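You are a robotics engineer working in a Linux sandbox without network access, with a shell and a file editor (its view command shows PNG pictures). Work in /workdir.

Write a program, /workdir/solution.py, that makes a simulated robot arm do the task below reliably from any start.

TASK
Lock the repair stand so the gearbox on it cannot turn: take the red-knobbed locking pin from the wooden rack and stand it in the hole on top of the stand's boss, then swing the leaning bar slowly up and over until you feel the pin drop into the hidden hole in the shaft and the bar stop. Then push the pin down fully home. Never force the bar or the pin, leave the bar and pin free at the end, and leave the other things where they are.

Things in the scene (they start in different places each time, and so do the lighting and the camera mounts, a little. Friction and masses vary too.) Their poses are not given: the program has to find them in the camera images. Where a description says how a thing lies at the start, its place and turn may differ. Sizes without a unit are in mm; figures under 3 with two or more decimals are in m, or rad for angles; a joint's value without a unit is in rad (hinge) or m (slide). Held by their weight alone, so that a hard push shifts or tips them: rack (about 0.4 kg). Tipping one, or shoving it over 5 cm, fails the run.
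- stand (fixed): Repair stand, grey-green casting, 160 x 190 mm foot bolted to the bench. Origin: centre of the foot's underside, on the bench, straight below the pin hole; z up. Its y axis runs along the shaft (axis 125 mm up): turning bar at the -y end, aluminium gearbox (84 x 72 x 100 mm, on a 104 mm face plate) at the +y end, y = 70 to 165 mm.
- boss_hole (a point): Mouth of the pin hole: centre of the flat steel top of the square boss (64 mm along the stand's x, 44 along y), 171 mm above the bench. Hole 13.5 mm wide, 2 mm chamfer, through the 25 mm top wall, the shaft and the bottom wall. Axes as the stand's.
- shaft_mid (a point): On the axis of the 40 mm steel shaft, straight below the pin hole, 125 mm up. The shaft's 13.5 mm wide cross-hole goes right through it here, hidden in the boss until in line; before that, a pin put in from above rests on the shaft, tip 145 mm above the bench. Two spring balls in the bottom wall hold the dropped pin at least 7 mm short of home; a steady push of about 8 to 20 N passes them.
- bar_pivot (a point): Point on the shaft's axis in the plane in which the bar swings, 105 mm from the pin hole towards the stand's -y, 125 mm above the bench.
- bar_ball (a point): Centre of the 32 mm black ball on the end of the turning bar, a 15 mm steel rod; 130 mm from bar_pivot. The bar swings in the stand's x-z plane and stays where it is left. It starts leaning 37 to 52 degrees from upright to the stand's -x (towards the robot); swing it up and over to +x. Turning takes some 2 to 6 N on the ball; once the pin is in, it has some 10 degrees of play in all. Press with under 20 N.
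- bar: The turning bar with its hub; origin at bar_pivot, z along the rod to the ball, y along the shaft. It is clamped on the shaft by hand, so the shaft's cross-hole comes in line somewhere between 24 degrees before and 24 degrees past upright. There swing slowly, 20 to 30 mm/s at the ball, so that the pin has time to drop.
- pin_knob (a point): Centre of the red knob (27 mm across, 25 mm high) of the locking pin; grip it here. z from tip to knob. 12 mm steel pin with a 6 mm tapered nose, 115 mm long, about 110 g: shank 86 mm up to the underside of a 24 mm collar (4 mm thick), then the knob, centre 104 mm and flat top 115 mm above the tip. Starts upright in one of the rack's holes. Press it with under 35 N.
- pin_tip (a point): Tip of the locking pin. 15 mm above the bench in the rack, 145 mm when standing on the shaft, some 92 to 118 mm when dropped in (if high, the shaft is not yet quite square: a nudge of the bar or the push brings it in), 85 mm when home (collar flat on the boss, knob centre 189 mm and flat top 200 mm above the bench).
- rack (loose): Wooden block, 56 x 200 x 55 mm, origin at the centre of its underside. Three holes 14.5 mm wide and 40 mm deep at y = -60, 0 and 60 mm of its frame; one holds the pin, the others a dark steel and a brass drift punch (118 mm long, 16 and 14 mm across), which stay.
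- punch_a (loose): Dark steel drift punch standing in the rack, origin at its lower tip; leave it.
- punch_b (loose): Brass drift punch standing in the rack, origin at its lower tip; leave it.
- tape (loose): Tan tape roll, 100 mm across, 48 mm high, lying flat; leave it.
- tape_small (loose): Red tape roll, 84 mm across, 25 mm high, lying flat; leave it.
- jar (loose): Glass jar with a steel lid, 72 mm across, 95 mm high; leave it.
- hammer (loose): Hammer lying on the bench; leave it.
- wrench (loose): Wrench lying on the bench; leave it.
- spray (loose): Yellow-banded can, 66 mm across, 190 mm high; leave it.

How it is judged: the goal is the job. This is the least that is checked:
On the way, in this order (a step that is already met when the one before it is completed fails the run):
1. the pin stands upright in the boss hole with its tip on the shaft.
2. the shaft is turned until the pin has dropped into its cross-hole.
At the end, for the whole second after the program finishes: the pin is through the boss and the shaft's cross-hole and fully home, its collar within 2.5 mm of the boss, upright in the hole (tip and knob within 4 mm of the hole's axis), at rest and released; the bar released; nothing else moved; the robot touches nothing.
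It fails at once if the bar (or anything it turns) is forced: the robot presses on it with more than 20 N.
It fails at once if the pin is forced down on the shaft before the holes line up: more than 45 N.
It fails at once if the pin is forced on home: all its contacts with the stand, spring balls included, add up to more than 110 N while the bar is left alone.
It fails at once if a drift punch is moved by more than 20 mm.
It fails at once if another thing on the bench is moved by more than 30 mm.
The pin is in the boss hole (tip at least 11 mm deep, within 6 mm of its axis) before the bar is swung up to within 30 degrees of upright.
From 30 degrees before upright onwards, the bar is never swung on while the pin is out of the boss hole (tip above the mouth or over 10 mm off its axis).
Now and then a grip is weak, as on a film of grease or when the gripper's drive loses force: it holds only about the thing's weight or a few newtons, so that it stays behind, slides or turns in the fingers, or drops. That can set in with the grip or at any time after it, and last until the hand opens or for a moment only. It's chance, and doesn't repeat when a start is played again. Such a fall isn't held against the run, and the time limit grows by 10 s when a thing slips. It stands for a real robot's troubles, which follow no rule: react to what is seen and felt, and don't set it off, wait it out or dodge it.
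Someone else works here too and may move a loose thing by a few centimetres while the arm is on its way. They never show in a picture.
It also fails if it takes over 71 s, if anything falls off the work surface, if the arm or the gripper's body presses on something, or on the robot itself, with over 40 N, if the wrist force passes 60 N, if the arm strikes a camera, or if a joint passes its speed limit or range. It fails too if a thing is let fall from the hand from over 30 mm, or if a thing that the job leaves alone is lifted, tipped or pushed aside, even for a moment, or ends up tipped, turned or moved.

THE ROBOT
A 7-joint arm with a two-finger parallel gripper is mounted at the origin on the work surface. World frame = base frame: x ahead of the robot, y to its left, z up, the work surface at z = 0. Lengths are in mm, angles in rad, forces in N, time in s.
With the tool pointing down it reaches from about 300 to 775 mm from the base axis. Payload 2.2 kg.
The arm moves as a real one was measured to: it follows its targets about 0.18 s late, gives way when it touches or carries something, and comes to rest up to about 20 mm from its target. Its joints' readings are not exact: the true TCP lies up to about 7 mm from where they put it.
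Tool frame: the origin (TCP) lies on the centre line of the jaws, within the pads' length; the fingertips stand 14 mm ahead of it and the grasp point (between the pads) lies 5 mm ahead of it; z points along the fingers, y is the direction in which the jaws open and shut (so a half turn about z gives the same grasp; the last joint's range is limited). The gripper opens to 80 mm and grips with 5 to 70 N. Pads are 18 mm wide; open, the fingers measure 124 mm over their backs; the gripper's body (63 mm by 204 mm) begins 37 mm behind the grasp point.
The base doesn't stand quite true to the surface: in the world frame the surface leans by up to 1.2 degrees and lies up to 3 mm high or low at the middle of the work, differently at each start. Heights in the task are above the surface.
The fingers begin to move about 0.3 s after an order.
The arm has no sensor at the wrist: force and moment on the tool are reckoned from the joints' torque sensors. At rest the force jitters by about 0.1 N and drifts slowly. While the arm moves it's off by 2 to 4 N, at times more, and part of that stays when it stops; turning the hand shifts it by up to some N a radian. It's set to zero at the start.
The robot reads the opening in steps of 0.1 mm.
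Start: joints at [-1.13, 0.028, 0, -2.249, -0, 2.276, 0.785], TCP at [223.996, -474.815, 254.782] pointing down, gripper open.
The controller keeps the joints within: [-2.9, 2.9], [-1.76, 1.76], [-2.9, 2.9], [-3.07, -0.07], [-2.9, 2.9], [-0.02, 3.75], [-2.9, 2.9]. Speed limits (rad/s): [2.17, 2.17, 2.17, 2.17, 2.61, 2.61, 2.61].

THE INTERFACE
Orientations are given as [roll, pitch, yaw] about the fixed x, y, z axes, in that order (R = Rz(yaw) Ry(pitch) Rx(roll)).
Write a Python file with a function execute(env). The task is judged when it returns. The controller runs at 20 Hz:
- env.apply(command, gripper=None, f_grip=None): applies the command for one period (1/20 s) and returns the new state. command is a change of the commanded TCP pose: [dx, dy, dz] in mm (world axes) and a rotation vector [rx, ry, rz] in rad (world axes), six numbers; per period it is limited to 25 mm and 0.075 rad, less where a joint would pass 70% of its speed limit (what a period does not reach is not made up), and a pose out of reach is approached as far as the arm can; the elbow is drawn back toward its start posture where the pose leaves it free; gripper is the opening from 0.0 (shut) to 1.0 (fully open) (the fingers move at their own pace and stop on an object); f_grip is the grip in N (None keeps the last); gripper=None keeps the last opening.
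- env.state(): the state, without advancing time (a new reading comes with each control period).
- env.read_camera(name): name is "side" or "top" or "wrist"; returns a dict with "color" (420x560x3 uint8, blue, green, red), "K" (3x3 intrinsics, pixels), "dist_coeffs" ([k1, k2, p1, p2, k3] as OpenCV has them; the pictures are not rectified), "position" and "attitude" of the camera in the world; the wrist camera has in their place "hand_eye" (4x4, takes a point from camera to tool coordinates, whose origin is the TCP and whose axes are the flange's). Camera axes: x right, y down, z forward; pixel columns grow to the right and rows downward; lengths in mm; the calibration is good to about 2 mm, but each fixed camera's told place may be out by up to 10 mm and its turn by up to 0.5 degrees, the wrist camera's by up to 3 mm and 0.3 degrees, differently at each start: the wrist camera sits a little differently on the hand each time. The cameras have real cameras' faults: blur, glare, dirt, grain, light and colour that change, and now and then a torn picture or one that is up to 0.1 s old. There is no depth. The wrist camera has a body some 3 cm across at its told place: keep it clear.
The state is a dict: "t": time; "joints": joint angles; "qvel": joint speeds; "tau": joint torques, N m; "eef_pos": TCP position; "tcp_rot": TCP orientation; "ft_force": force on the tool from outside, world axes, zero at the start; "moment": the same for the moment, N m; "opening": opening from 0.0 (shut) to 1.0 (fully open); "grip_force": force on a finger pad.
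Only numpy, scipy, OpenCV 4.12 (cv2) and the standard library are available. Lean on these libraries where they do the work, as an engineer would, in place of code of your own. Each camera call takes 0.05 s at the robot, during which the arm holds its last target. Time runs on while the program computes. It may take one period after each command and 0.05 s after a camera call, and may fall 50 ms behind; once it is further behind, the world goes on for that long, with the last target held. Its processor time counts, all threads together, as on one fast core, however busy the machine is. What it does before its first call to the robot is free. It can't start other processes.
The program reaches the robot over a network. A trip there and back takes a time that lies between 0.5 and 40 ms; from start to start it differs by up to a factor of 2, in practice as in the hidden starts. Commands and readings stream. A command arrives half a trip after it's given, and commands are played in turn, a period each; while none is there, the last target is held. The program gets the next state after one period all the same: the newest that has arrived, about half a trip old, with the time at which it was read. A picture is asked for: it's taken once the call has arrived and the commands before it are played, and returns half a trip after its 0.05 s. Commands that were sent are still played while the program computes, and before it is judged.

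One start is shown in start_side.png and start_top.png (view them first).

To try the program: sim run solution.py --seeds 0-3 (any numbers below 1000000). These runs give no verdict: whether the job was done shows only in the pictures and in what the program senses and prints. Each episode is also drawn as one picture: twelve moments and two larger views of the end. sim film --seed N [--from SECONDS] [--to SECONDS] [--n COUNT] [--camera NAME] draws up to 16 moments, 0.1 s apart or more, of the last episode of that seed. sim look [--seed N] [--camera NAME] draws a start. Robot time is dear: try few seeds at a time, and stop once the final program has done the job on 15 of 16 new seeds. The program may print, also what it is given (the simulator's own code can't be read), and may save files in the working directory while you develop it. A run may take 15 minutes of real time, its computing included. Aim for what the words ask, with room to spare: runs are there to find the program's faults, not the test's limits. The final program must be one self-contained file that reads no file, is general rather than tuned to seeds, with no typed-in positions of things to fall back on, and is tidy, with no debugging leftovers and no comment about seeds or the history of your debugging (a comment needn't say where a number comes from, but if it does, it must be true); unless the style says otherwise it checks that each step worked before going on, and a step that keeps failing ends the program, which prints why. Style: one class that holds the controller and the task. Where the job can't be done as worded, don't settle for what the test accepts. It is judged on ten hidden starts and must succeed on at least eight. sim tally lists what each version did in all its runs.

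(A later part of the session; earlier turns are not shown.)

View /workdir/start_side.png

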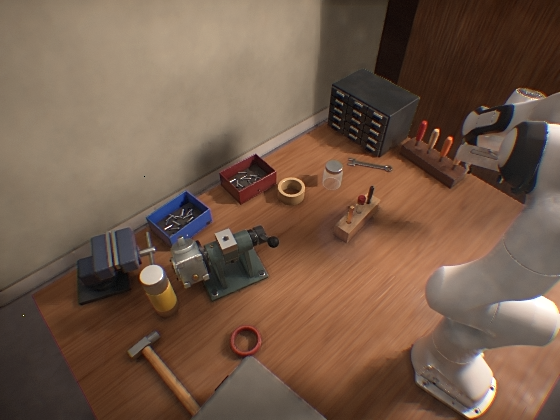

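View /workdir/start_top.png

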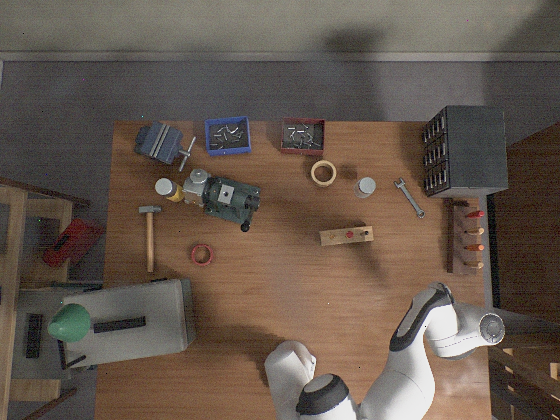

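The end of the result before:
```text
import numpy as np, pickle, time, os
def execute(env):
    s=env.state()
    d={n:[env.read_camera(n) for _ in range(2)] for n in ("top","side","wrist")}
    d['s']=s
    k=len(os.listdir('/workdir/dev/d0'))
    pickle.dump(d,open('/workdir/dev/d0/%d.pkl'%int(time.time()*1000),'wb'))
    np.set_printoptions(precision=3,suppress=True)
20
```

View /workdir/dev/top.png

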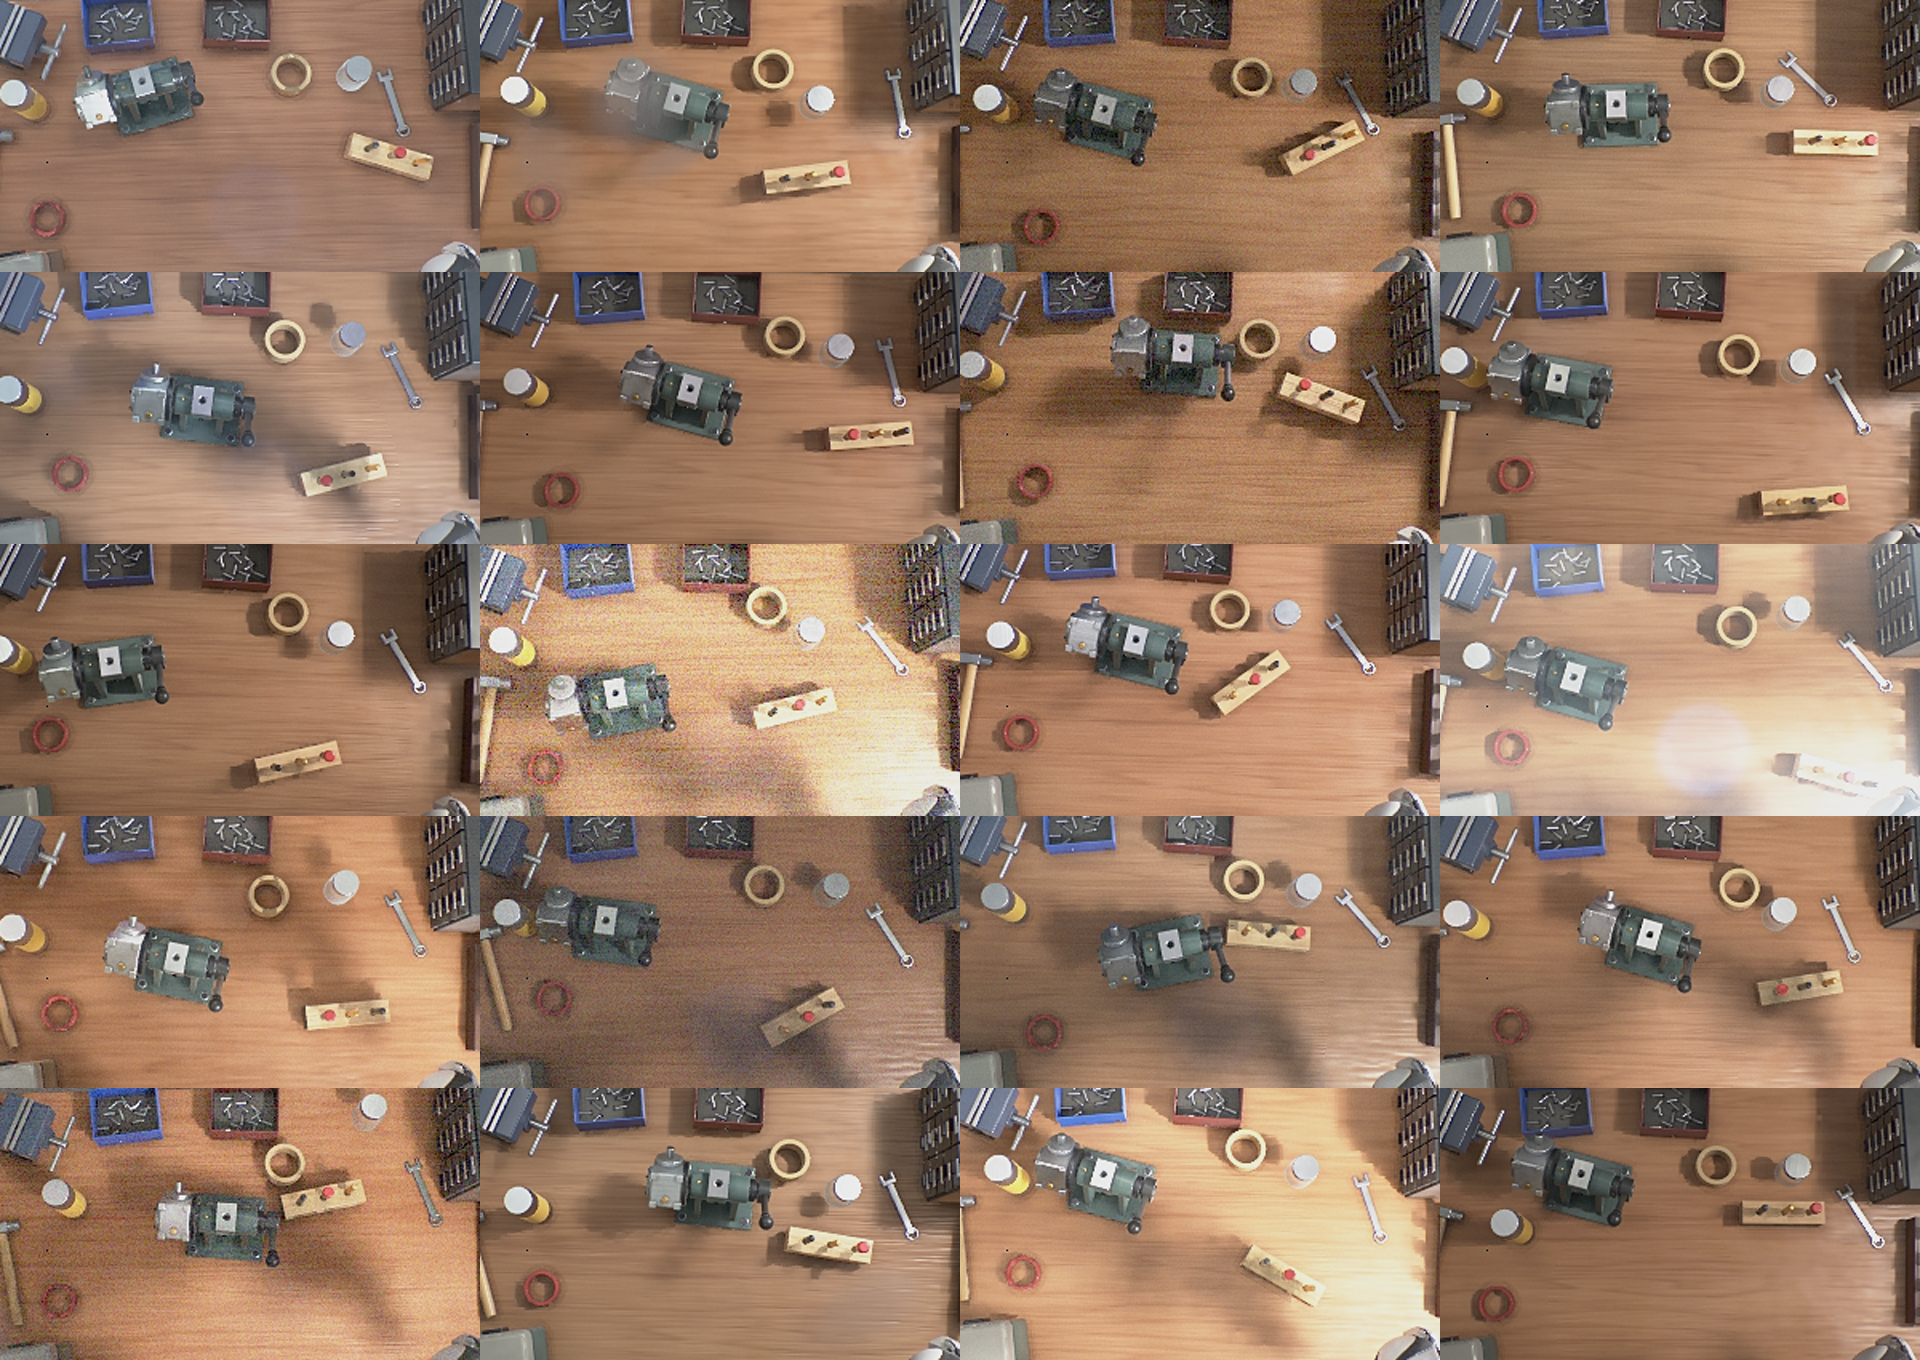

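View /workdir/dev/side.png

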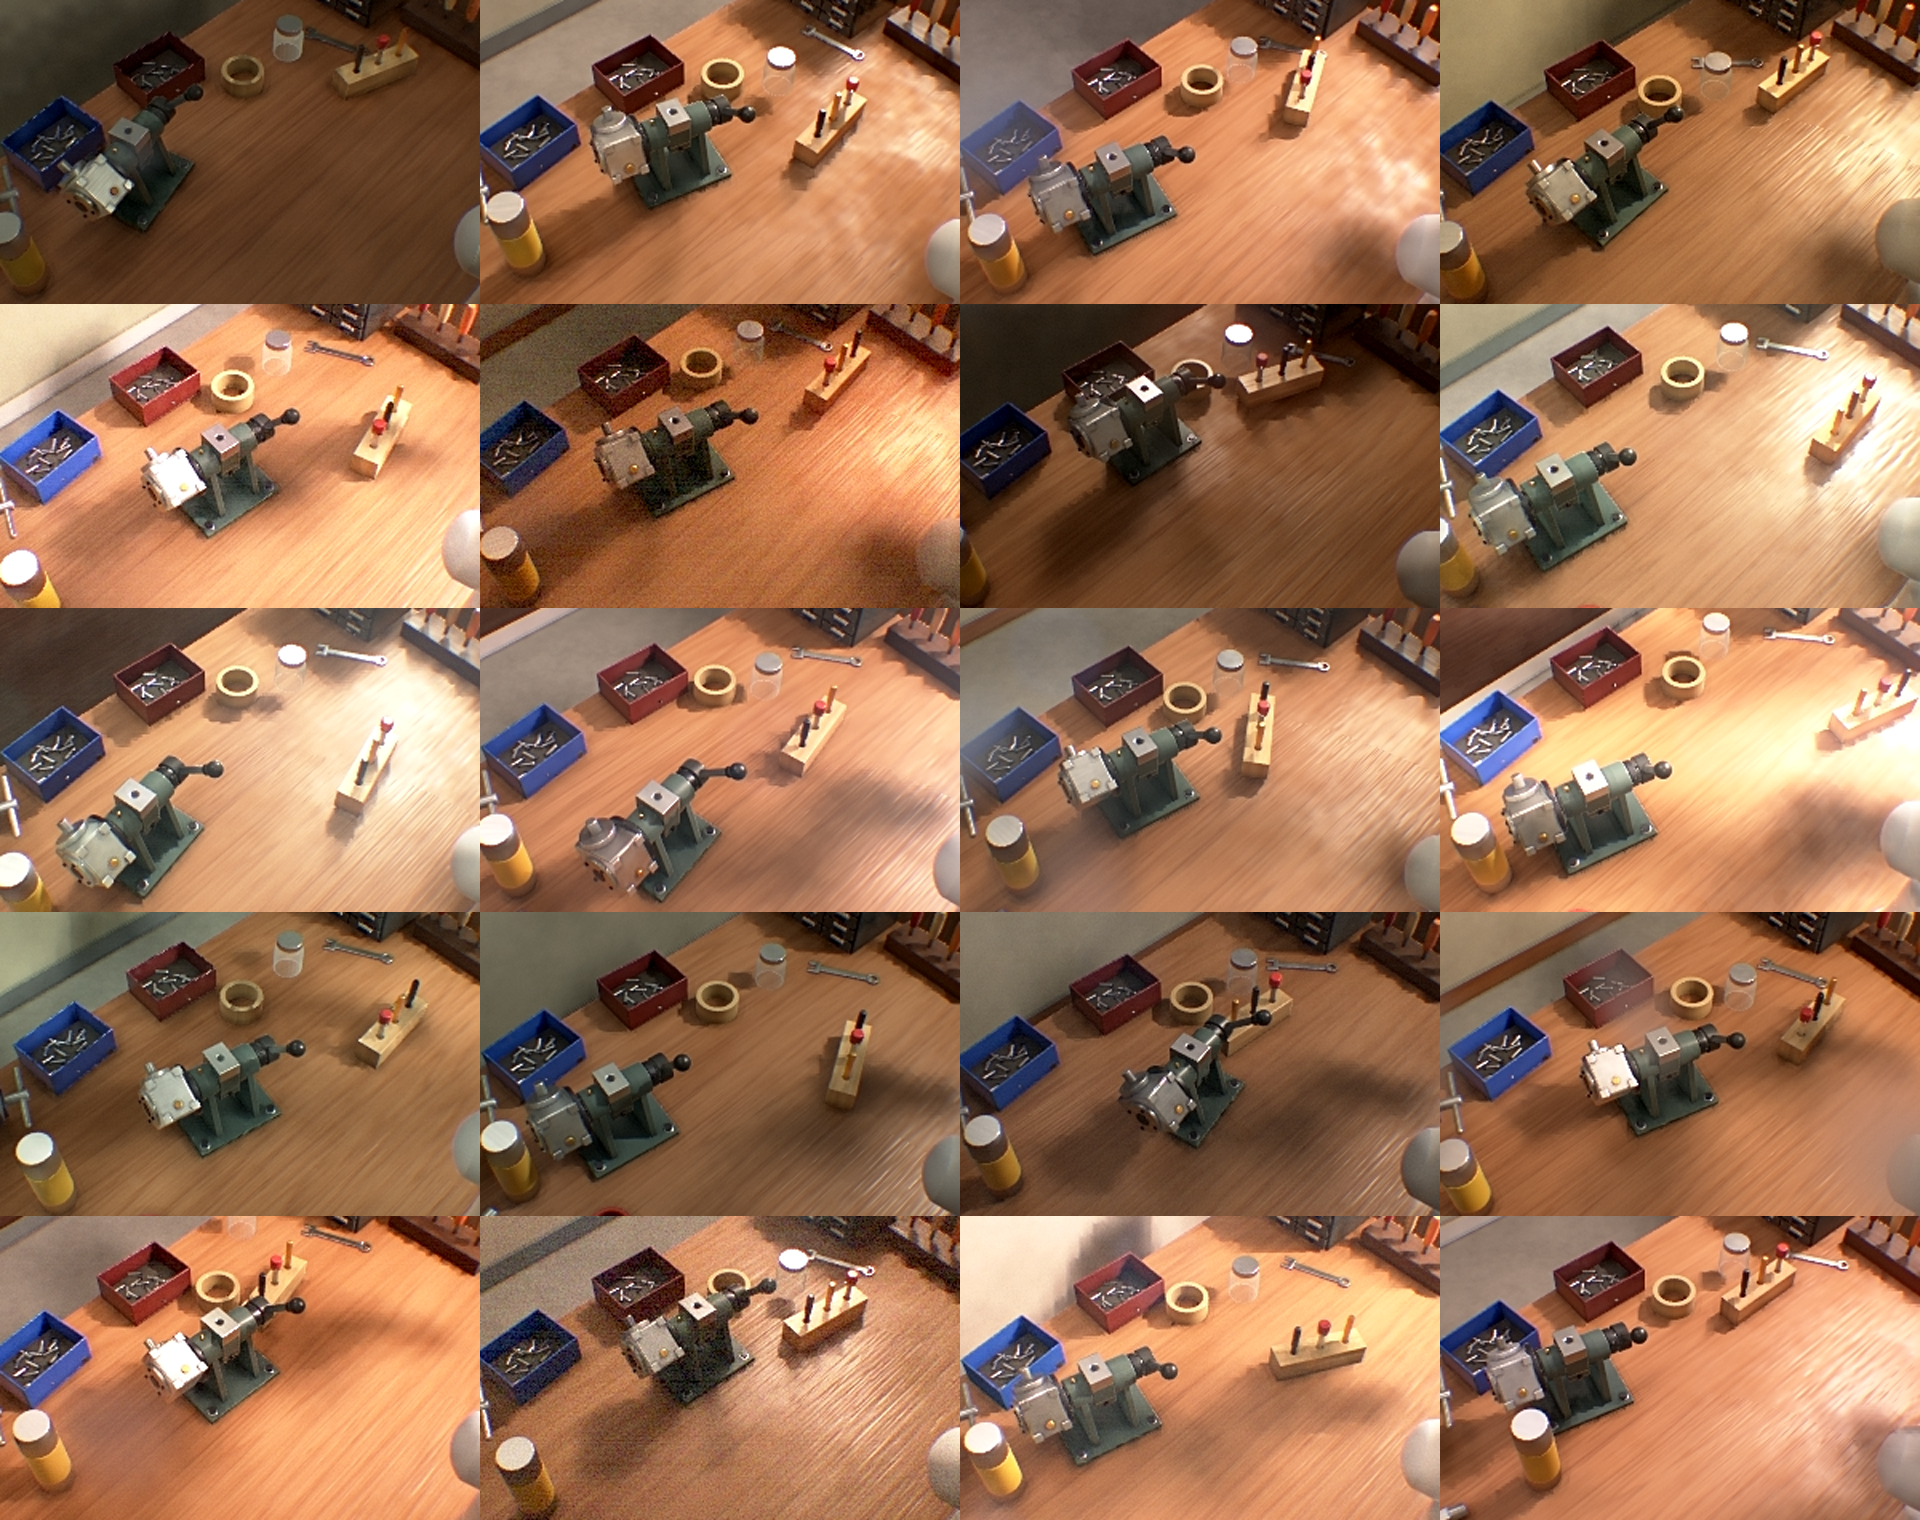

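```bash
cd /workdir; cat > dev/vis.py <<'E'
import numpy as np, cv2
from scipy.spatial.transform import Rotation as Rot
class View:
    def __init__(s, shot, p=None, R=None):
        s.K=np.asarray(shot['K'],float)
        s.img=cv2.undistort(shot['color'],s.K,np.asarray(shot['dist_coeffs'],float))
        if 'hand_eye' in shot:
            E=np.asarray(shot['hand_eye']); s.R=R@E[:3,:3]; s.p=p+R@E[:3,3]
        else:
            s.R=Rot.from_euler('xyz',shot['attitude']).as_matrix(); s.p=np.asarray(shot['position'],float)
    def project(s,P):
        q=(np.asarray(P)-s.p)@s.R@s.K.T
        return q[...,:2]/q[...,2:]
    def plan(s,corner,size,step,img=None):
        H=s.K@s.R.T@np.column_stack([[step,0,0],[0,step,0],np.asarray(corner)-s.p])
        return cv2.warpPerspective(s.img if img is None else img,H,size,flags=cv2.INTER_LINEAR|cv2.WARP_INVERSE_MAP,borderMode=cv2.BORDER_REPLICATE)
def redness(img):
    b,g,r=cv2.split(cv2.GaussianBlur(img.astype(np.float32),(0,0),0.8))
    return (r-g-np.abs(g-b))/(r+g+b+40)
def ring(r):
    k=np.zeros((2*r+1,)*2,np.uint8); cv2.circle(k,(r,r),r,1,1); return k
X0,Y0,ST,SZ=200,-700,3.,(200,467)
gx,gy=np.meshgrid(X0+ST*np.arange(SZ[0]),Y0+ST*np.arange(SZ[1]))
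reach=(np.hypot(gx,gy)>300)&(np.hypot(gx,gy)<790)
def knob(top,side):
    S=[]
    for v in (top,side):
        a=cv2.GaussianBlur(v.plan((X0,Y0,122),SZ,ST,redness(v.img)),(0,0),1.5)
        S.append(a-cv2.dilate(a,ring(9)))
    s=np.sqrt(np.maximum(S[0],0)*(np.maximum(cv2.dilate(S[1],np.ones((13,13))),0)+0.01))*reach
    i=np.unravel_index(s.argmax(),s.shape); m=s[i]
    s[np.hypot(gx-gx[i],gy-gy[i])<40]=0
    return np.array([gx[i],gy[i],122]),m,s.max()
def boss(top,side):
    u,v=np.meshgrid(*[np.arange(-14,15)*ST]*2)
    A=[cv2.cvtColor(w.plan((X0,Y0,171),SZ,ST),cv2.COLOR_BGR2GRAY).astype(np.float32) for w in (top,side)]
    best=[]
    for yaw in np.radians(np.arange(-48,49,8)):
        x=u*np.cos(yaw)+v*np.sin(yaw);y=-u*np.sin(yaw)+v*np.cos(yaw)
        t=((abs(x)<32)&(abs(y)<22)&(np.hypot(x,y)>8)).astype(np.float32)
        t=cv2.GaussianBlur(t,(0,0),1)
        t-=0.7*np.exp(-(x*x+y*y)/72).astype(np.float32)
        m=[np.pad(cv2.matchTemplate(a,t,cv2.TM_CCOEFF_NORMED),14) for a in A]
        best.append((m[0]+0.5*cv2.dilate(m[1],np.ones((11,11))))*reach)
    best=np.array(best);k,*i=np.unravel_index(best.argmax(),best.shape);i=tuple(i)
    s=best.max(0);m=s[i];s[np.hypot(gx-gx[i],gy-gy[i])<40]=0
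    j=np.unravel_index(s.argmax(),s.shape)
    return np.array([gx[i],gy[i],171]),-48+8*k,m,s.max(),gx[j],gy[j]
if __name__=='__main__':
    import pickle,glob,time
    np.set_printoptions(precision=2,suppress=True)
    for f in sorted(glob.glob('/workdir/dev/d0/*.pkl')):
        d=pickle.load(open(f,'rb'));t=time.process_time();T,S=View(d['top'][0]),View(d['side'][0])
        k=knob(T,S);b=boss(T,S)
        print(k[0],np.array(k[1:]),b[0],b[1],np.array(b[2:]),round(time.process_time()-t,2))
E
python3 dev/vis.py
```

```text
[ 509. -388.  122.] [0.17 0.04] [677. 200. 171.] 16 [  1.33   0.84 620.   296.  ] 0.09
[ 476. -307.  122.] [0.23 0.05] [641.  56. 171.] -16 [  1.3    1.08 665.   419.  ] 0.06
[ 527. -292.  122.] [0.18 0.06] [620. 179. 171.] -16 [  1.15   1.1  641.   443.  ] 0.06
[ 539. -457.  122.] [0.17 0.05] [602. 125. 171.] 0 [  1.24   1.07 626.   458.  ] 0.05
[ 380. -226.  122.] [0.16 0.02] [560.  44. 171.] -8 [  1.21   1.04 596.   476.  ] 0.06
[ 500. -328.  122.] [0.23 0.06] [599.  47. 171.] -16 [  1.21   1.06 614.   440.  ] 0.06
[ 626. -289.  122.] [0.18 0.05] [695.  -4. 171.] 0 [  1.39   0.78 710.   101.  ] 0.05
[ 365. -370.  122.] [0.19 0.02] [611. 257. 171.] -8 [   1.24    0.84  662.   -289.  ] 0.05
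[ 392. -256.  122.] [0.19 0.03] [590. 242. 171.] 8 [  1.33   1.08 611.   488.  ] 0.05
[ 506. -211.  122.] [0.14 0.03] [539. 206. 171.] 8 [  1.22   0.73 518.   326.  ] 0.05
[ 542. -172.  122.] [0.17 0.03] [623. 104. 171.] -16 [  1.21   1.05 629.   410.  ] 0.05
[ 326. -391.  122.] [0.06 0.03] [551. 221. 171.] -16 [  1.22   0.98 602.   440.  ] 0.06
[ 413. -235.  122.] [0.21 0.04] [536. 113. 171.] -8 [  1.35   1.1  602.   476.  ] 0.06
[ 410. -223.  122.] [0.17 0.04] [629. 233. 171.] -8 [  1.35   1.02 647.   452.  ] 0.06
[ 590. -265.  122.] [0.18 0.04] [545.  35. 171.] 16 [  1.26   0.97 647.   431.  ] 0.05
[ 464. -250.  122.] [0.22 0.04] [578.  53. 171.] -16 [  1.32   1.05 617.   491.  ] 0.06
[ 635. -235.  122.] [0.19 0.03] [575.   5. 171.] -8 [  1.3    0.95 641.   392.  ] 0.06
[ 491. -328.  122.] [0.16 0.03] [626.  -4. 171.] -8 [  1.24   0.99 587.   443.  ] 0.06
[ 425. -220.  122.] [0.23 0.04] [641. 206. 171.] -16 [  1.21   1.05 650.   446.  ] 0.05
[ 611. -349.  122.] [0.15 0.04] [677. 188. 171.] -16 [  1.26   1.07 569.   356.  ] 0.05
```

```bash
mkdir -p /workdir/dev/d1; cd /workdir; sed '/^if __name__/,$d' dev/vis.py > dev/probe1.py; cat >> dev/probe1.py <<'E'
import pickle,time
def down(yaw): return Rot.from_euler('xyz',[np.pi,0,yaw])
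def execute(env):
    s=env.state(); log=[]; pics=[]
    T,S=View(env.read_camera('top')),View(env.read_camera('side'))
    k=knob(T,S)[0]; b,by=boss(T,S)[:2]
    C=dict(p=s['eef_pos'].copy(),R=Rot.from_euler('xyz',s['tcp_rot']))
    def step(p,R,**kw):
        s=env.apply(np.r_[p-C['p'],(R*C['R'].inv()).as_rotvec()],**kw);C['p']=p;C['R']=R
        log.append((p,R.as_rotvec(),s));return s
    def wait(n,**kw):
        for i in range(n): s=step(C['p'],C['R'],**kw)
        return s
    def go(p,R,T):
        p0,R0=C['p'],C['R'];w=(R*R0.inv()).as_rotvec();n=int(T*20)
        for i in range(1,n+1):
            u=i/n;u=u*u*(3-2*u);step(p0+(p-p0)*u,Rot.from_rotvec(w*u)*R0)
    def pic(tag):
        pics.append((tag,env.read_camera('wrist'),env.state()))
    def settle(p,n=25):
        for i in range(n):
            s=env.state(); step(C['p']+0.1*(p-s['eef_pos']),C['R'])
    R=down(-1.5)
    go(k+[0,0,110],R,2);wait(20);pic('hover')
    go(k+[0,0,50],R,1);wait(15,gripper=0.7);pic('near')
    settle(k+[0,0,50]);pic('near2')
    wait(25,gripper=0.0);pic('shut');wait(1,gripper=1.0)
    go(C['p']+[0,0,190],R,1.2)
    go(b+[0,0,170],R,2.2);wait(20);pic('boss')
    p0=C['p']
    for ax in range(3):
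        d=np.eye(3)[ax]*20
        for sg in (1,-1):
            for i in range(20): step(C['p']+sg*d/20,R)
            wait(10)
    go(b+[-40,-80,150],R,1);wait(10);pic('ball')
    pickle.dump((log,pics),open('/workdir/dev/d1/%d.pkl'%k[0],'wb'))
E
sim run dev/probe1.py --seeds 0-1; cat > dev/m1.py <<'E'
import pickle,glob,cv2,numpy as np
from scipy.spatial.transform import Rotation as Rot
np.set_printoptions(precision=1,suppress=True,linewidth=200)
rows=[]
for n,f in enumerate(sorted(glob.glob('/workdir/dev/d1/*.pkl'))):
    log,pics=pickle.load(open(f,'rb'))
    rows+= [p[1]['color'] for p in pics]
    if n==0:
      for p,r,s in log[::3]:
        print('%.2f'%s['t'],p,s['eef_pos']-p,np.degrees((Rot.from_euler('xyz',s['tcp_rot'])*Rot.from_rotvec(r).inv()).as_rotvec()),s['ft_force'],'%.2f'%s['opening'])
cv2.imwrite('/workdir/dev/w.png',np.vstack([np.hstack(rows[i:i+3]) for i in range(0,len(rows),3)]))
E
python3 dev/m1.py
```

View /workdir/dev/w.png

```text
seed 0: ran (23.98 s)
  peaks (forces smoothed over 0.04 s; joint_speed as a share of its limit): {'wrist_N': 1.0, 'joint_speed': 0.27}
seed 1: ran (23.97 s)
  peaks (forces smoothed over 0.04 s; joint_speed as a share of its limit): {'wrist_N': 1.1, 'joint_speed': 0.28}
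seed 0 drawn, picture: /workdir/pics/film_22_0.png
seed 1 drawn, picture: /workdir/pics/film_22_1.png
2 run
0.16 [ 224.3 -474.1  252.5] [-0.5 -0.3  0. ] [ 0. -0.  0.] [-0.1 -0.   0. ] 1.00
0.31 [ 230.9 -469.8  251.9] [-7.  -4.7  0.6] [0.  0.  0.6] [-0.2 -0.4  0.1] 1.00
0.46 [ 244.3 -460.9  250.8] [-17.8 -12.2   1.6] [0.  0.  1.8] [-3.1 -1.8 -1.1] 1.00
0.61 [ 263.2 -448.3  249.3] [-25.5 -18.2   2.1] [0.2 0.1 2.6] [ 0.  -1.3 -0.1] 1.00
0.76 [ 286.4 -432.9  247.4] [-29.5 -21.3   2.1] [0.4 0.2 3.2] [-1.8 -0.7 -1.9] 1.00
0.91 [ 312.6 -415.5  245.3] [-32.  -22.8   2.6] [0.6 0.3 3.6] [-1.  -0.6 -1.1] 1.00
1.06 [ 340.5 -397.   243. ] [-33.9 -23.1   3.7] [0.6 0.3 3.8] [-0.4  0.  -0.3] 1.00
1.21 [ 368.8 -378.2  240.7] [-35.2 -21.9   4.4] [0.5 0.2 3.9] [ 0.8 -0.5 -0.5] 1.00
1.36 [ 396.2 -360.   238.5] [-36.3 -18.3   3.3] [0.6 0.1 3.8] [-0.3  0.7 -0.7] 1.00
1.51 [ 421.5 -343.2  236.4] [-36.3 -13.9   2.1] [0.7 0.  3.6] [ 1.   0.2 -0.8] 1.00
1.66 [ 443.4 -328.6  234.6] [-33.6 -10.6   2. ] [ 0.7 -0.   3.2] [ 0.5  2.  -2.7] 1.00
1.81 [ 460.7 -317.2  233.2] [-28.5  -7.3   1.6] [ 0.6 -0.   2.8] [ 1.8 -1.2 -0.5] 1.00
1.96 [ 472.  -309.7  232.3] [-21.3  -3.2   0.4] [ 0.5 -0.1  2.2] [ 1.5  1.2 -1.2] 1.00
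2.11 [ 476. -307.  232.] [-12.    1.9  -1.1] [ 0.5 -0.2  1.5] [ 1.4  0.6 -2.6] 1.00
2.26 [ 476. -307.  232.] [-5.   5.6 -2.2] [ 0.6 -0.3  1. ] [-0.4  0.1 -0.9] 1.00
2.41 [ 476. -307.  232.] [-3.8  5.4 -2.5] [ 0.6 -0.3  0.9] [-0.1  0.  -2.1] 1.00
2.56 [ 476. -307.  232.] [-4.3  4.1 -2.3] [ 0.5 -0.3  0.7] [ 1.4 -0.5 -1.3] 1.00
2.71 [ 476. -307.  232.] [-4.4  3.7 -2.4] [ 0.4 -0.2  0.7] [ 2.  -0.5 -1.5] 1.00
2.86 [ 476. -307.  232.] [-4.4  3.8 -2.4] [ 0.4 -0.2  0.7] [ 1.6 -0.6 -1.4] 1.00
3.01 [ 476. -307.  232.] [-4.4  3.8 -2.5] [ 0.3 -0.1  0.7] [ 2.1 -0.3 -1.5] 1.00
3.23 [ 476.  -307.   231.6] [-4.4  3.6 -2.1] [ 0.2 -0.1  0.7] [ 3.  -0.8 -1.4] 1.00
3.38 [ 476.  -307.   225.8] [-4.5  3.5  3.6] [ 0.2 -0.1  0.7] [ 2.5 -0.9 -1.1] 1.00
3.52 [ 476.  -307.   215.1] [-4.9  3.7 11.9] [0.3 0.2 0.7] [ 0.6  1.3 -0.2] 1.00
3.67 [ 476. -307.  202.] [-4.3  3.4 17.6] [0.5 0.3 0.7] [ 0.3  0.7 -0.3] 1.00
3.83 [ 476.  -307.   188.9] [-2.5  2.4 18.4] [0.6 0.3 0.7] [ 1.7 -0.5 -0.5] 1.00
3.98 [ 476.  -307.   178.2] [-1.   1.5 14.9] [0.7 0.3 0.7] [ 1.4 -0.1 -1.2] 1.00
4.12 [ 476.  -307.   172.4] [-0.3  1.1  8. ] [0.8 0.3 0.6] [ 2.5 -1.8 -0.7] 1.00
4.28 [ 476. -307.  172.] [-0.   1.   0.4] [0.9 0.4 0.6] [ 2.4 -0.5 -1.6] 1.00
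4.42 [ 476. -307.  172.] [ 0.   0.9 -1.7] [0.9 0.4 0.6] [ 0.3 -0.5 -3.1] 1.00
4.58 [ 476. -307.  172.] [ 0.1  0.8 -1.7] [0.8 0.5 0.7] [ 0.6 -1.  -2.2] 0.93
4.72 [ 476. -307.  172.] [ 0.1  0.7 -1.7] [0.7 0.5 0.7] [ 0.2 -0.7 -1.8] 0.75
4.88 [ 476. -307.  172.] [-0.   0.7 -1.8] [0.7 0.5 0.7] [ 0.2 -1.  -2.2] 0.70
5.08 [ 476.  -307.1  172.4] [-0.1  0.7 -2.2] [0.6 0.6 0.7] [ 0.2 -0.8 -2. ] 0.70
5.23 [ 476.  -307.3  172.9] [-0.2  0.7 -2.8] [0.6 0.6 0.7] [-0.1 -1.2 -1.4] 0.70
5.38 [ 476.1 -307.4  173.5] [-0.3  0.7 -3.4] [0.6 0.6 0.7] [ 0.2 -0.6 -1.5] 0.70
5.53 [ 476.2 -307.5  174. ] [-0.5  0.6 -4. ] [0.5 0.6 0.7] [ 0.5 -1.4 -1.8] 0.70
5.68 [ 476.3 -307.5  174.6] [-0.7  0.6 -4.6] [0.5 0.7 0.7] [ 0.3 -1.4 -1.8] 0.70
5.83 [ 476.4 -307.5  175.2] [-0.8  0.6 -5.2] [0.5 0.7 0.7] [ 0.5 -0.9 -1.9] 0.70
5.98 [ 476.5 -307.6  175.8] [-1.   0.6 -5.8] [0.4 0.7 0.7] [ 0.6 -1.1 -1.7] 0.70
6.13 [ 476.7 -307.6  176.4] [-1.1  0.6 -6.4] [0.4 0.7 0.7] [ 0.6 -0.8 -2.2] 0.70
6.35 [ 476.8 -307.6  176.8] [-1.2  0.6 -6.8] [0.4 0.8 0.7] [ 1.2 -0.5 -2. ] 0.70
6.50 [ 476.8 -307.6  176.8] [-1.2  0.6 -6.8] [0.3 0.8 0.7] [ 1.1 -0.7 -1.8] 0.70
6.65 [ 476.8 -307.6  176.8] [-1.3  0.6 -6.9] [0.3 0.8 0.7] [ 1.1 -0.5 -1.8] 0.68
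6.80 [ 476.8 -307.6  176.8] [-1.3  0.5 -6.9] [0.3 0.8 0.7] [ 0.7  0.  -1.9] 0.51
6.95 [ 476.8 -307.6  176.8] [-1.3  0.5 -6.9] [0.3 0.8 0.7] [ 0.6  0.2 -1.7] 0.33
7.10 [ 476.8 -307.6  176.8] [-1.3  0.5 -6.9] [0.2 0.8 0.7] [ 0.3  0.3 -1.9] 0.14
7.25 [ 476.8 -307.6  176.8] [-1.4  0.4 -6.9] [0.2 0.9 0.7] [ 0.7  0.4 -2.2] 0.01
7.40 [ 476.8 -307.6  176.8] [-1.4  0.4 -6.9] [0.2 0.9 0.7] [ 0.9  0.1 -2. ] 0.01
7.55 [ 476.8 -307.6  176.8] [-1.4  0.4 -6.9] [0.2 0.9 0.7] [ 1.3  0.3 -2. ] 0.01
7.76 [ 476.8 -307.6  180.5] [ -1.4   0.3 -10.7] [0.2 0.9 0.7] [ 1.8  0.7 -2.3] 0.01
7.91 [ 476.8 -307.6  198.1] [ -1.2   0.1 -27. ] [0.1 0.8 0.7] [ 2.8  0.7 -2.3] 0.01
8.06 [ 476.8 -307.6  226.1] [  0.5  -1.2 -45.1] [-0.3  0.3  0.7] [ 2.5  0.1 -2.2] 0.13
8.21 [ 476.8 -307.6  260. ] [  1.5  -2.2 -55. ] [-0.5  0.3  0.7] [-0.2 -1.  -0.3] 0.31
8.36 [ 476.8 -307.6  295.3] [  1.9  -2.8 -55.4] [-0.6  0.4  0.7] [ 1.7 -0.6 -2. ] 0.50
8.51 [ 476.8 -307.6  327.7] [  1.3  -2.7 -49.5] [-0.8  0.4  0.6] [ 2.2  1.5 -1.3] 0.69
8.66 [ 476.8 -307.6  352.7] [  0.4  -2.3 -39.2] [-1.   0.4  0.6] [ 0.  -0.8 -0.8] 0.87
8.81 [ 476.8 -307.6  365.8] [ -0.2  -1.9 -24.4] [-1.1  0.3  0.5] [ 0.7  0.3 -0.7] 0.99
8.96 [ 477.7 -305.4  366.6] [-1.2 -4.  -8.5] [-1.2  0.2  0.5] [-0.4 -2.1 -0.1] 1.00
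9.11 [ 482.6 -294.6  365.9] [ -5.1 -13.9  -4.2] [-1.2  0.2  0.6] [-0.1 -2.2 -2.3] 1.00
9.26 [ 491.1 -275.9  364.6] [ -9.6 -26.   -3. ] [-1.   0.2  0.9] [ 0.4 -1.   1.1] 1.00
9.41 [ 502.4 -250.8  362.8] [-12.  -36.1  -1.2] [-1.   0.1  1. ] [-1.  -1.9 -1.4] 1.00
9.56 [ 516.1 -220.6  360.6] [-12.8 -42.2   0.2] [-0.9  0.1  1.1] [-0.1 -1.4 -1.2] 1.00
9.71 [ 531.4 -186.7  358.2] [-14.3 -45.2   0.8] [-0.8  0.3  1.1] [ 0.2 -1.1 -1.4] 1.00
9.86 [ 547.7 -150.5  355.7] [-17.1 -46.3   2.1] [-0.7  0.3  1.1] [-0.2  0.2 -0.6] 1.00
10.01 [ 564.5 -113.4  353. ] [-21.3 -45.6   2.8] [-0.6  0.4  1.1] [-0.3 -0.1 -2. ] 1.00
10.16 [581.  -76.8 350.4] [-26.6 -43.2   1.3] [-0.4  0.7  1.1] [ 0.6 -0.8 -1. ] 1.00
10.31 [596.8 -42.  348. ] [-28.5 -40.1   0.8] [-0.1  0.7  1. ] [ 0.5 -0.8  0.4] 1.00
10.46 [611.  -10.4 345.7] [-27.6 -36.    0.5] [0.3 0.5 0.9] [ 2.   0.8 -2.4] 1.00
10.61 [623.2  16.6 343.8] [-24.9 -31.   -0.4] [0.4 0.3 0.9] [ 2.7 -0.3 -0.1] 1.00
10.76 [632.7  37.6 342.3] [-20.6 -24.3  -1.8] [ 0.4 -0.   0.9] [-0.7 -0.1  0.1] 1.00
10.91 [638.8  51.2 341.3] [-15.3 -15.7  -3.3] [ 0.5 -0.3  0.9] [ 2.2  0.4 -1.9] 1.00
11.06 [641.  56. 341.] [-9.7 -4.9 -4.7] [ 0.6 -0.3  0.9] [ 1.1 -0.4  0.1] 1.00
11.21 [641.  56. 341.] [-5.3  2.7 -5.4] [ 0.7 -0.2  1. ] [ 0.7  0.1 -1.9] 1.00
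11.36 [641.  56. 341.] [-3.7  2.4 -5.3] [ 0.6 -0.2  0.9] [-1.  -0.1 -2.3] 1.00
11.51 [641.  56. 341.] [-3.1  0.6 -4.8] [ 0.4 -0.2  0.7] [ 0.5  0.1 -2.1] 1.00
11.66 [641.  56. 341.] [-2.9  0.1 -4.7] [ 0.3 -0.2  0.7] [ 0.7  0.6 -1.1] 1.00
11.81 [641.  56. 341.] [-2.8  0.2 -4.9] [ 0.1 -0.2  0.7] [ 1.6  0.3 -1.5] 1.00
11.96 [641.  56. 341.] [-2.7  0.1 -5. ] [-0.  -0.2  0.7] [ 2.7  0.4 -1.8] 1.00
12.18 [642.  56. 341.] [-3.6 -0.3 -5.1] [-0.2 -0.3  0.7] [ 2.1 -0.2 -2.3] 1.00
12.32 [645.  56. 341.] [-6.3 -0.5 -4.8] [-0.3 -0.3  0.6] [ 1.   1.3 -1.6] 1.00
12.47 [648.  56. 341.] [-7.6 -0.8 -4.2] [-0.4 -0.3  0.6] [ 1.9 -0.  -1. ] 1.00
12.62 [651.  56. 341.] [-7.9 -0.9 -4. ] [-0.5 -0.3  0.6] [ 1.3  0.5 -1.7] 1.00
12.78 [654.  56. 341.] [-7.9 -1.  -4.3] [-0.5 -0.3  0.5] [ 2.5  1.8 -1.1] 1.00
12.93 [657.  56. 341.] [-7.8 -1.1 -4.6] [-0.6 -0.3  0.5] [ 1.8 -1.3 -0.8] 1.00
13.07 [660.  56. 341.] [-7.7 -1.2 -4.6] [-0.6 -0.3  0.4] [ 2.6 -0.1  0.2] 1.00
13.22 [661.  56. 341.] [-5.7 -1.3 -4.5] [-0.7 -0.3  0.4] [ 1.3 -1.2 -0.9] 1.00
13.38 [661.  56. 341.] [-3.5 -1.4 -4.8] [-0.8 -0.3  0.3] [-0.7 -0.9 -0.8] 1.00
13.53 [661.  56. 341.] [-2.8 -1.4 -5. ] [-0.9 -0.3  0.3] [-1.8  0.5 -0.3] 1.00
13.68 [660.  56. 341.] [-1.7 -1.5 -4.8] [-0.9 -0.3  0.3] [-1.1 -0.7 -0.9] 1.00
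13.82 [657.  56. 341.] [ 1.3 -1.5 -4.8] [-1.  -0.3  0.3] [-0.4 -0.5 -1.1] 1.00
13.97 [654.  56. 341.] [ 4.3 -1.2 -4.9] [-1.  -0.3  0.3] [-1.4  0.1 -0.3] 1.00
14.12 [651.  56. 341.] [ 7.2 -0.9 -4.9] [-1.  -0.3  0.2] [-0.8  0.6 -0.7] 1.00
14.28 [648.  56. 341.] [10.2 -0.5 -5. ] [-0.9 -0.3  0.2] [-0.9  0.3 -0.5] 1.00
14.43 [645.  56. 341.] [12.6 -0.2 -5.7] [-0.9 -0.2  0.2] [ 0.1 -1.1 -0.4] 1.00
14.57 [642.  56. 341.] [13.5 -0.2 -6.6] [-1.  -0.   0.2] [ 0.5 -1.1 -1. ] 1.00
14.72 [641.  56. 341.] [11.4 -0.1 -6.4] [-1.   0.2  0.2] [ 0.7 -0.3 -2. ] 1.00
14.88 [641.  56. 341.] [ 8.9 -0.2 -5.6] [-1.   0.2  0.1] [ 2.1 -1.2 -0.9] 1.00
15.03 [641.  56. 341.] [ 8.  -0.3 -5.3] [-1.   0.3  0.1] [ 1.7 -0.2 -1.2] 1.00
15.18 [641.  57. 341.] [ 7.8 -1.3 -5.5] [-1.   0.3  0.1] [ 0.7 -1.  -0.7] 1.00
15.32 [641.  60. 341.] [ 7.7 -3.9 -5.7] [-1.   0.3  0.1] [ 1.1 -1.2 -0.4] 1.00
15.47 [641.  63. 341.] [ 7.5 -4.5 -5.7] [-1.   0.3  0.3] [-0.4 -1.2 -1.3] 1.00
15.62 [641.  66. 341.] [ 7.2 -4.2 -5.7] [-1.   0.3  0.5] [ 3.2 -0.7 -1.3] 1.00
15.78 [641.  69. 341.] [ 6.9 -4.2 -5.7] [-1.   0.3  0.8] [ 2.   0.8 -2.1] 1.00
15.93 [641.  72. 341.] [ 6.6 -4.4 -5.7] [-0.9  0.3  1. ] [ 0.6  2.  -1.9] 1.00
16.07 [641.  75. 341.] [ 6.3 -4.6 -5.7] [-0.9  0.3  1.2] [ 1.4  0.4 -1.1] 1.00
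16.23 [641.  76. 341.] [ 6.  -2.7 -5.7] [-0.9  0.3  1.2] [ 1.2 -0.1 -0.2] 1.00
16.38 [641.  76. 341.] [ 5.8 -0.8 -5.7] [-0.9  0.3  1.3] [-0.8 -0.4  0.1] 1.00
16.52 [641.  76. 341.] [ 5.8 -0.7 -5.7] [-0.9  0.3  1.2] [ 0.2 -0.6 -1. ] 1.00
16.68 [641.  75. 341.] [ 5.8 -0.2 -5.8] [-0.9  0.3  1.2] [ 0.1  0.2 -1.2] 1.00
16.82 [641.  72. 341.] [ 5.9  2.2 -5.8] [-1.   0.3  1.1] [ 0.8  0.3 -1.9] 1.00
16.98 [641.  69. 341.] [ 6.1  3.  -5.8] [-1.   0.3  0.9] [ 0.7 -1.5 -1.5] 1.00
17.12 [641.  66. 341.] [ 6.4  3.2 -5.8] [-1.1  0.3  0.6] [ 1.  -0.1  0.2] 1.00
17.27 [641.  63. 341.] [ 6.7  3.6 -5.8] [-1.1  0.3  0.4] [ 2.  -1.3 -1.6] 1.00
17.43 [641.  60. 341.] [ 7.   4.  -5.9] [-1.2  0.3  0.2] [ 1.1 -1.9 -1.3] 1.00
17.57 [641.  57. 341.] [ 7.2  4.5 -5.9] [-1.3  0.3 -0.1] [ 0.3 -1.7 -3.9] 1.00
17.73 [641.  56. 341.] [ 7.4  3.  -5.9] [-1.3  0.3 -0.3] [ 0.   0.9 -2.6] 1.00
17.88 [641.  56. 341.] [ 7.6  1.5 -5.9] [-1.4  0.3 -0.4] [-0.   1.4 -2.1] 1.00
18.02 [641.  56. 341.] [ 7.6  1.4 -5.9] [-1.3  0.3 -0.5] [ 0.9  1.3 -1.4] 1.00
18.18 [641.  56. 342.] [ 7.6  1.4 -6.9] [-1.3  0.3 -0.5] [ 1.   1.4 -1.7] 1.00
18.32 [641.  56. 345.] [ 7.6  1.4 -9.6] [-1.3  0.3 -0.5] [ 1.3 -0.3 -1.8] 1.00
18.48 [641.  56. 348.] [  7.6   1.4 -10.7] [-1.3  0.1 -0.5] [ 2.3 -0.3 -0.2] 1.00
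18.62 [641.  56. 351.] [  7.5   1.4 -10.9] [-1.3 -0.1 -0.5] [ 0.6  0.7 -2.2] 1.00
18.77 [641.  56. 354.] [  6.8   1.2 -11.2] [-1.3 -0.2 -0.5] [ 1.   0.5 -2.5] 1.00
18.93 [641.  56. 357.] [  5.9   1.1 -11.7] [-1.3 -0.2 -0.5] [ 3.3 -1.7 -1.4] 1.00
19.07 [641.  56. 360.] [  4.9   0.9 -12.2] [-1.3 -0.2 -0.5] [ 2.8 -2.  -1.7] 1.00
19.23 [641.  56. 361.] [  3.9   0.8 -10.8] [-1.3 -0.2 -0.5] [ 2.3  1.1 -1.4] 1.00
19.38 [641.  56. 361.] [ 3.3  0.7 -9. ] [-1.3 -0.2 -0.5] [ 0.  -0.7 -3.2] 1.00
19.52 [641.  56. 361.] [ 3.2  0.7 -8.7] [-1.3 -0.2 -0.6] [ 1.  -0.4 -2.7] 1.00
19.68 [641.  56. 360.] [ 3.2  0.6 -7.7] [-1.3 -0.2 -0.6] [ 1.2  0.1 -2.1] 1.00
19.82 [641.  56. 357.] [ 3.2  0.6 -4.7] [-1.3 -0.2 -0.6] [ 1.2 -0.  -2. ] 1.00
19.98 [641.  56. 354.] [ 3.2  0.6 -1.7] [-1.3 -0.2 -0.6] [ 1.3  0.1 -1.8] 1.00
20.12 [641.  56. 351.] [3.2 0.5 1.2] [-1.3 -0.2 -0.6] [ 1.2  0.5 -1.5] 1.00
20.27 [641.  56. 348.] [2.5 0.4 2.9] [-1.3 -0.1 -0.6] [ 1.5 -1.  -2.4] 1.00
20.43 [641.  56. 345.] [1.5 0.3 3.3] [-1.3  0.2 -0.6] [ 3.1 -1.5 -1.8] 1.00
20.57 [641.  56. 342.] [0.7 0.2 3.2] [-1.3  0.6 -0.6] [ 2.4 -0.1 -0.9] 1.00
20.73 [641.  56. 341.] [0.  0.1 1.4] [-1.3  0.8 -0.6] [ 2.8  0.8 -0.7] 1.00
20.88 [641.  56. 341.] [-0.1  0.1 -0.5] [-1.4  0.9 -0.6] [ 0.9 -0.4 -0.2] 1.00
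21.02 [641.  56. 341.] [-0.1  0.1 -0.8] [-1.4  0.9 -0.6] [ 0.6 -0.1 -0.7] 1.00
21.18 [640.7  55.4 340.9] [ 0.2  0.6 -0.6] [-1.3  0.9 -0.6] [ 0.5 -0.2 -0.6] 1.00
21.32 [636.8  47.7 338.9] [4.1 8.  1.2] [-1.4  0.9 -0.6] [-0.1  0.9 -0.3] 1.00
21.48 [629.7  33.5 335.4] [11.  18.1  2.1] [-1.5  0.9 -0.8] [ 1.   1.1 -1.4] 1.00
21.62 [621.  16. 331.] [17.6 24.2  0.3] [-1.6  1.  -0.8] [ 1.8 -0.7 -2.1] 1.00
21.77 [612.3  -1.5 326.6] [20.5 23.7 -0.9] [-1.6  1.2 -0.8] [ 2.4  0.7 -1.3] 1.00
21.93 [605.2 -15.7 323.1] [19.2 18.3 -1.2] [-1.6  1.2 -0.9] [1.8 0.4 0.5] 1.00
22.07 [601.3 -23.4 321.1] [14.6 10.  -2.1] [-1.5  1.3 -0.9] [ 1.5 -0.1 -0.9] 1.00
22.23 [601. -24. 321.] [ 8.6  1.1 -4.1] [-1.5  1.3 -0.9] [ 1.4  0.7 -2.4] 1.00
22.38 [601. -24. 321.] [ 6.  -0.6 -4.7] [-1.4  1.3 -0.9] [ 1.4  1.6 -0.7] 1.00
22.52 [601. -24. 321.] [ 5.4 -0.6 -4.9] [-1.4  1.3 -0.9] [ 2.3  0.8 -0.9] 1.00
```

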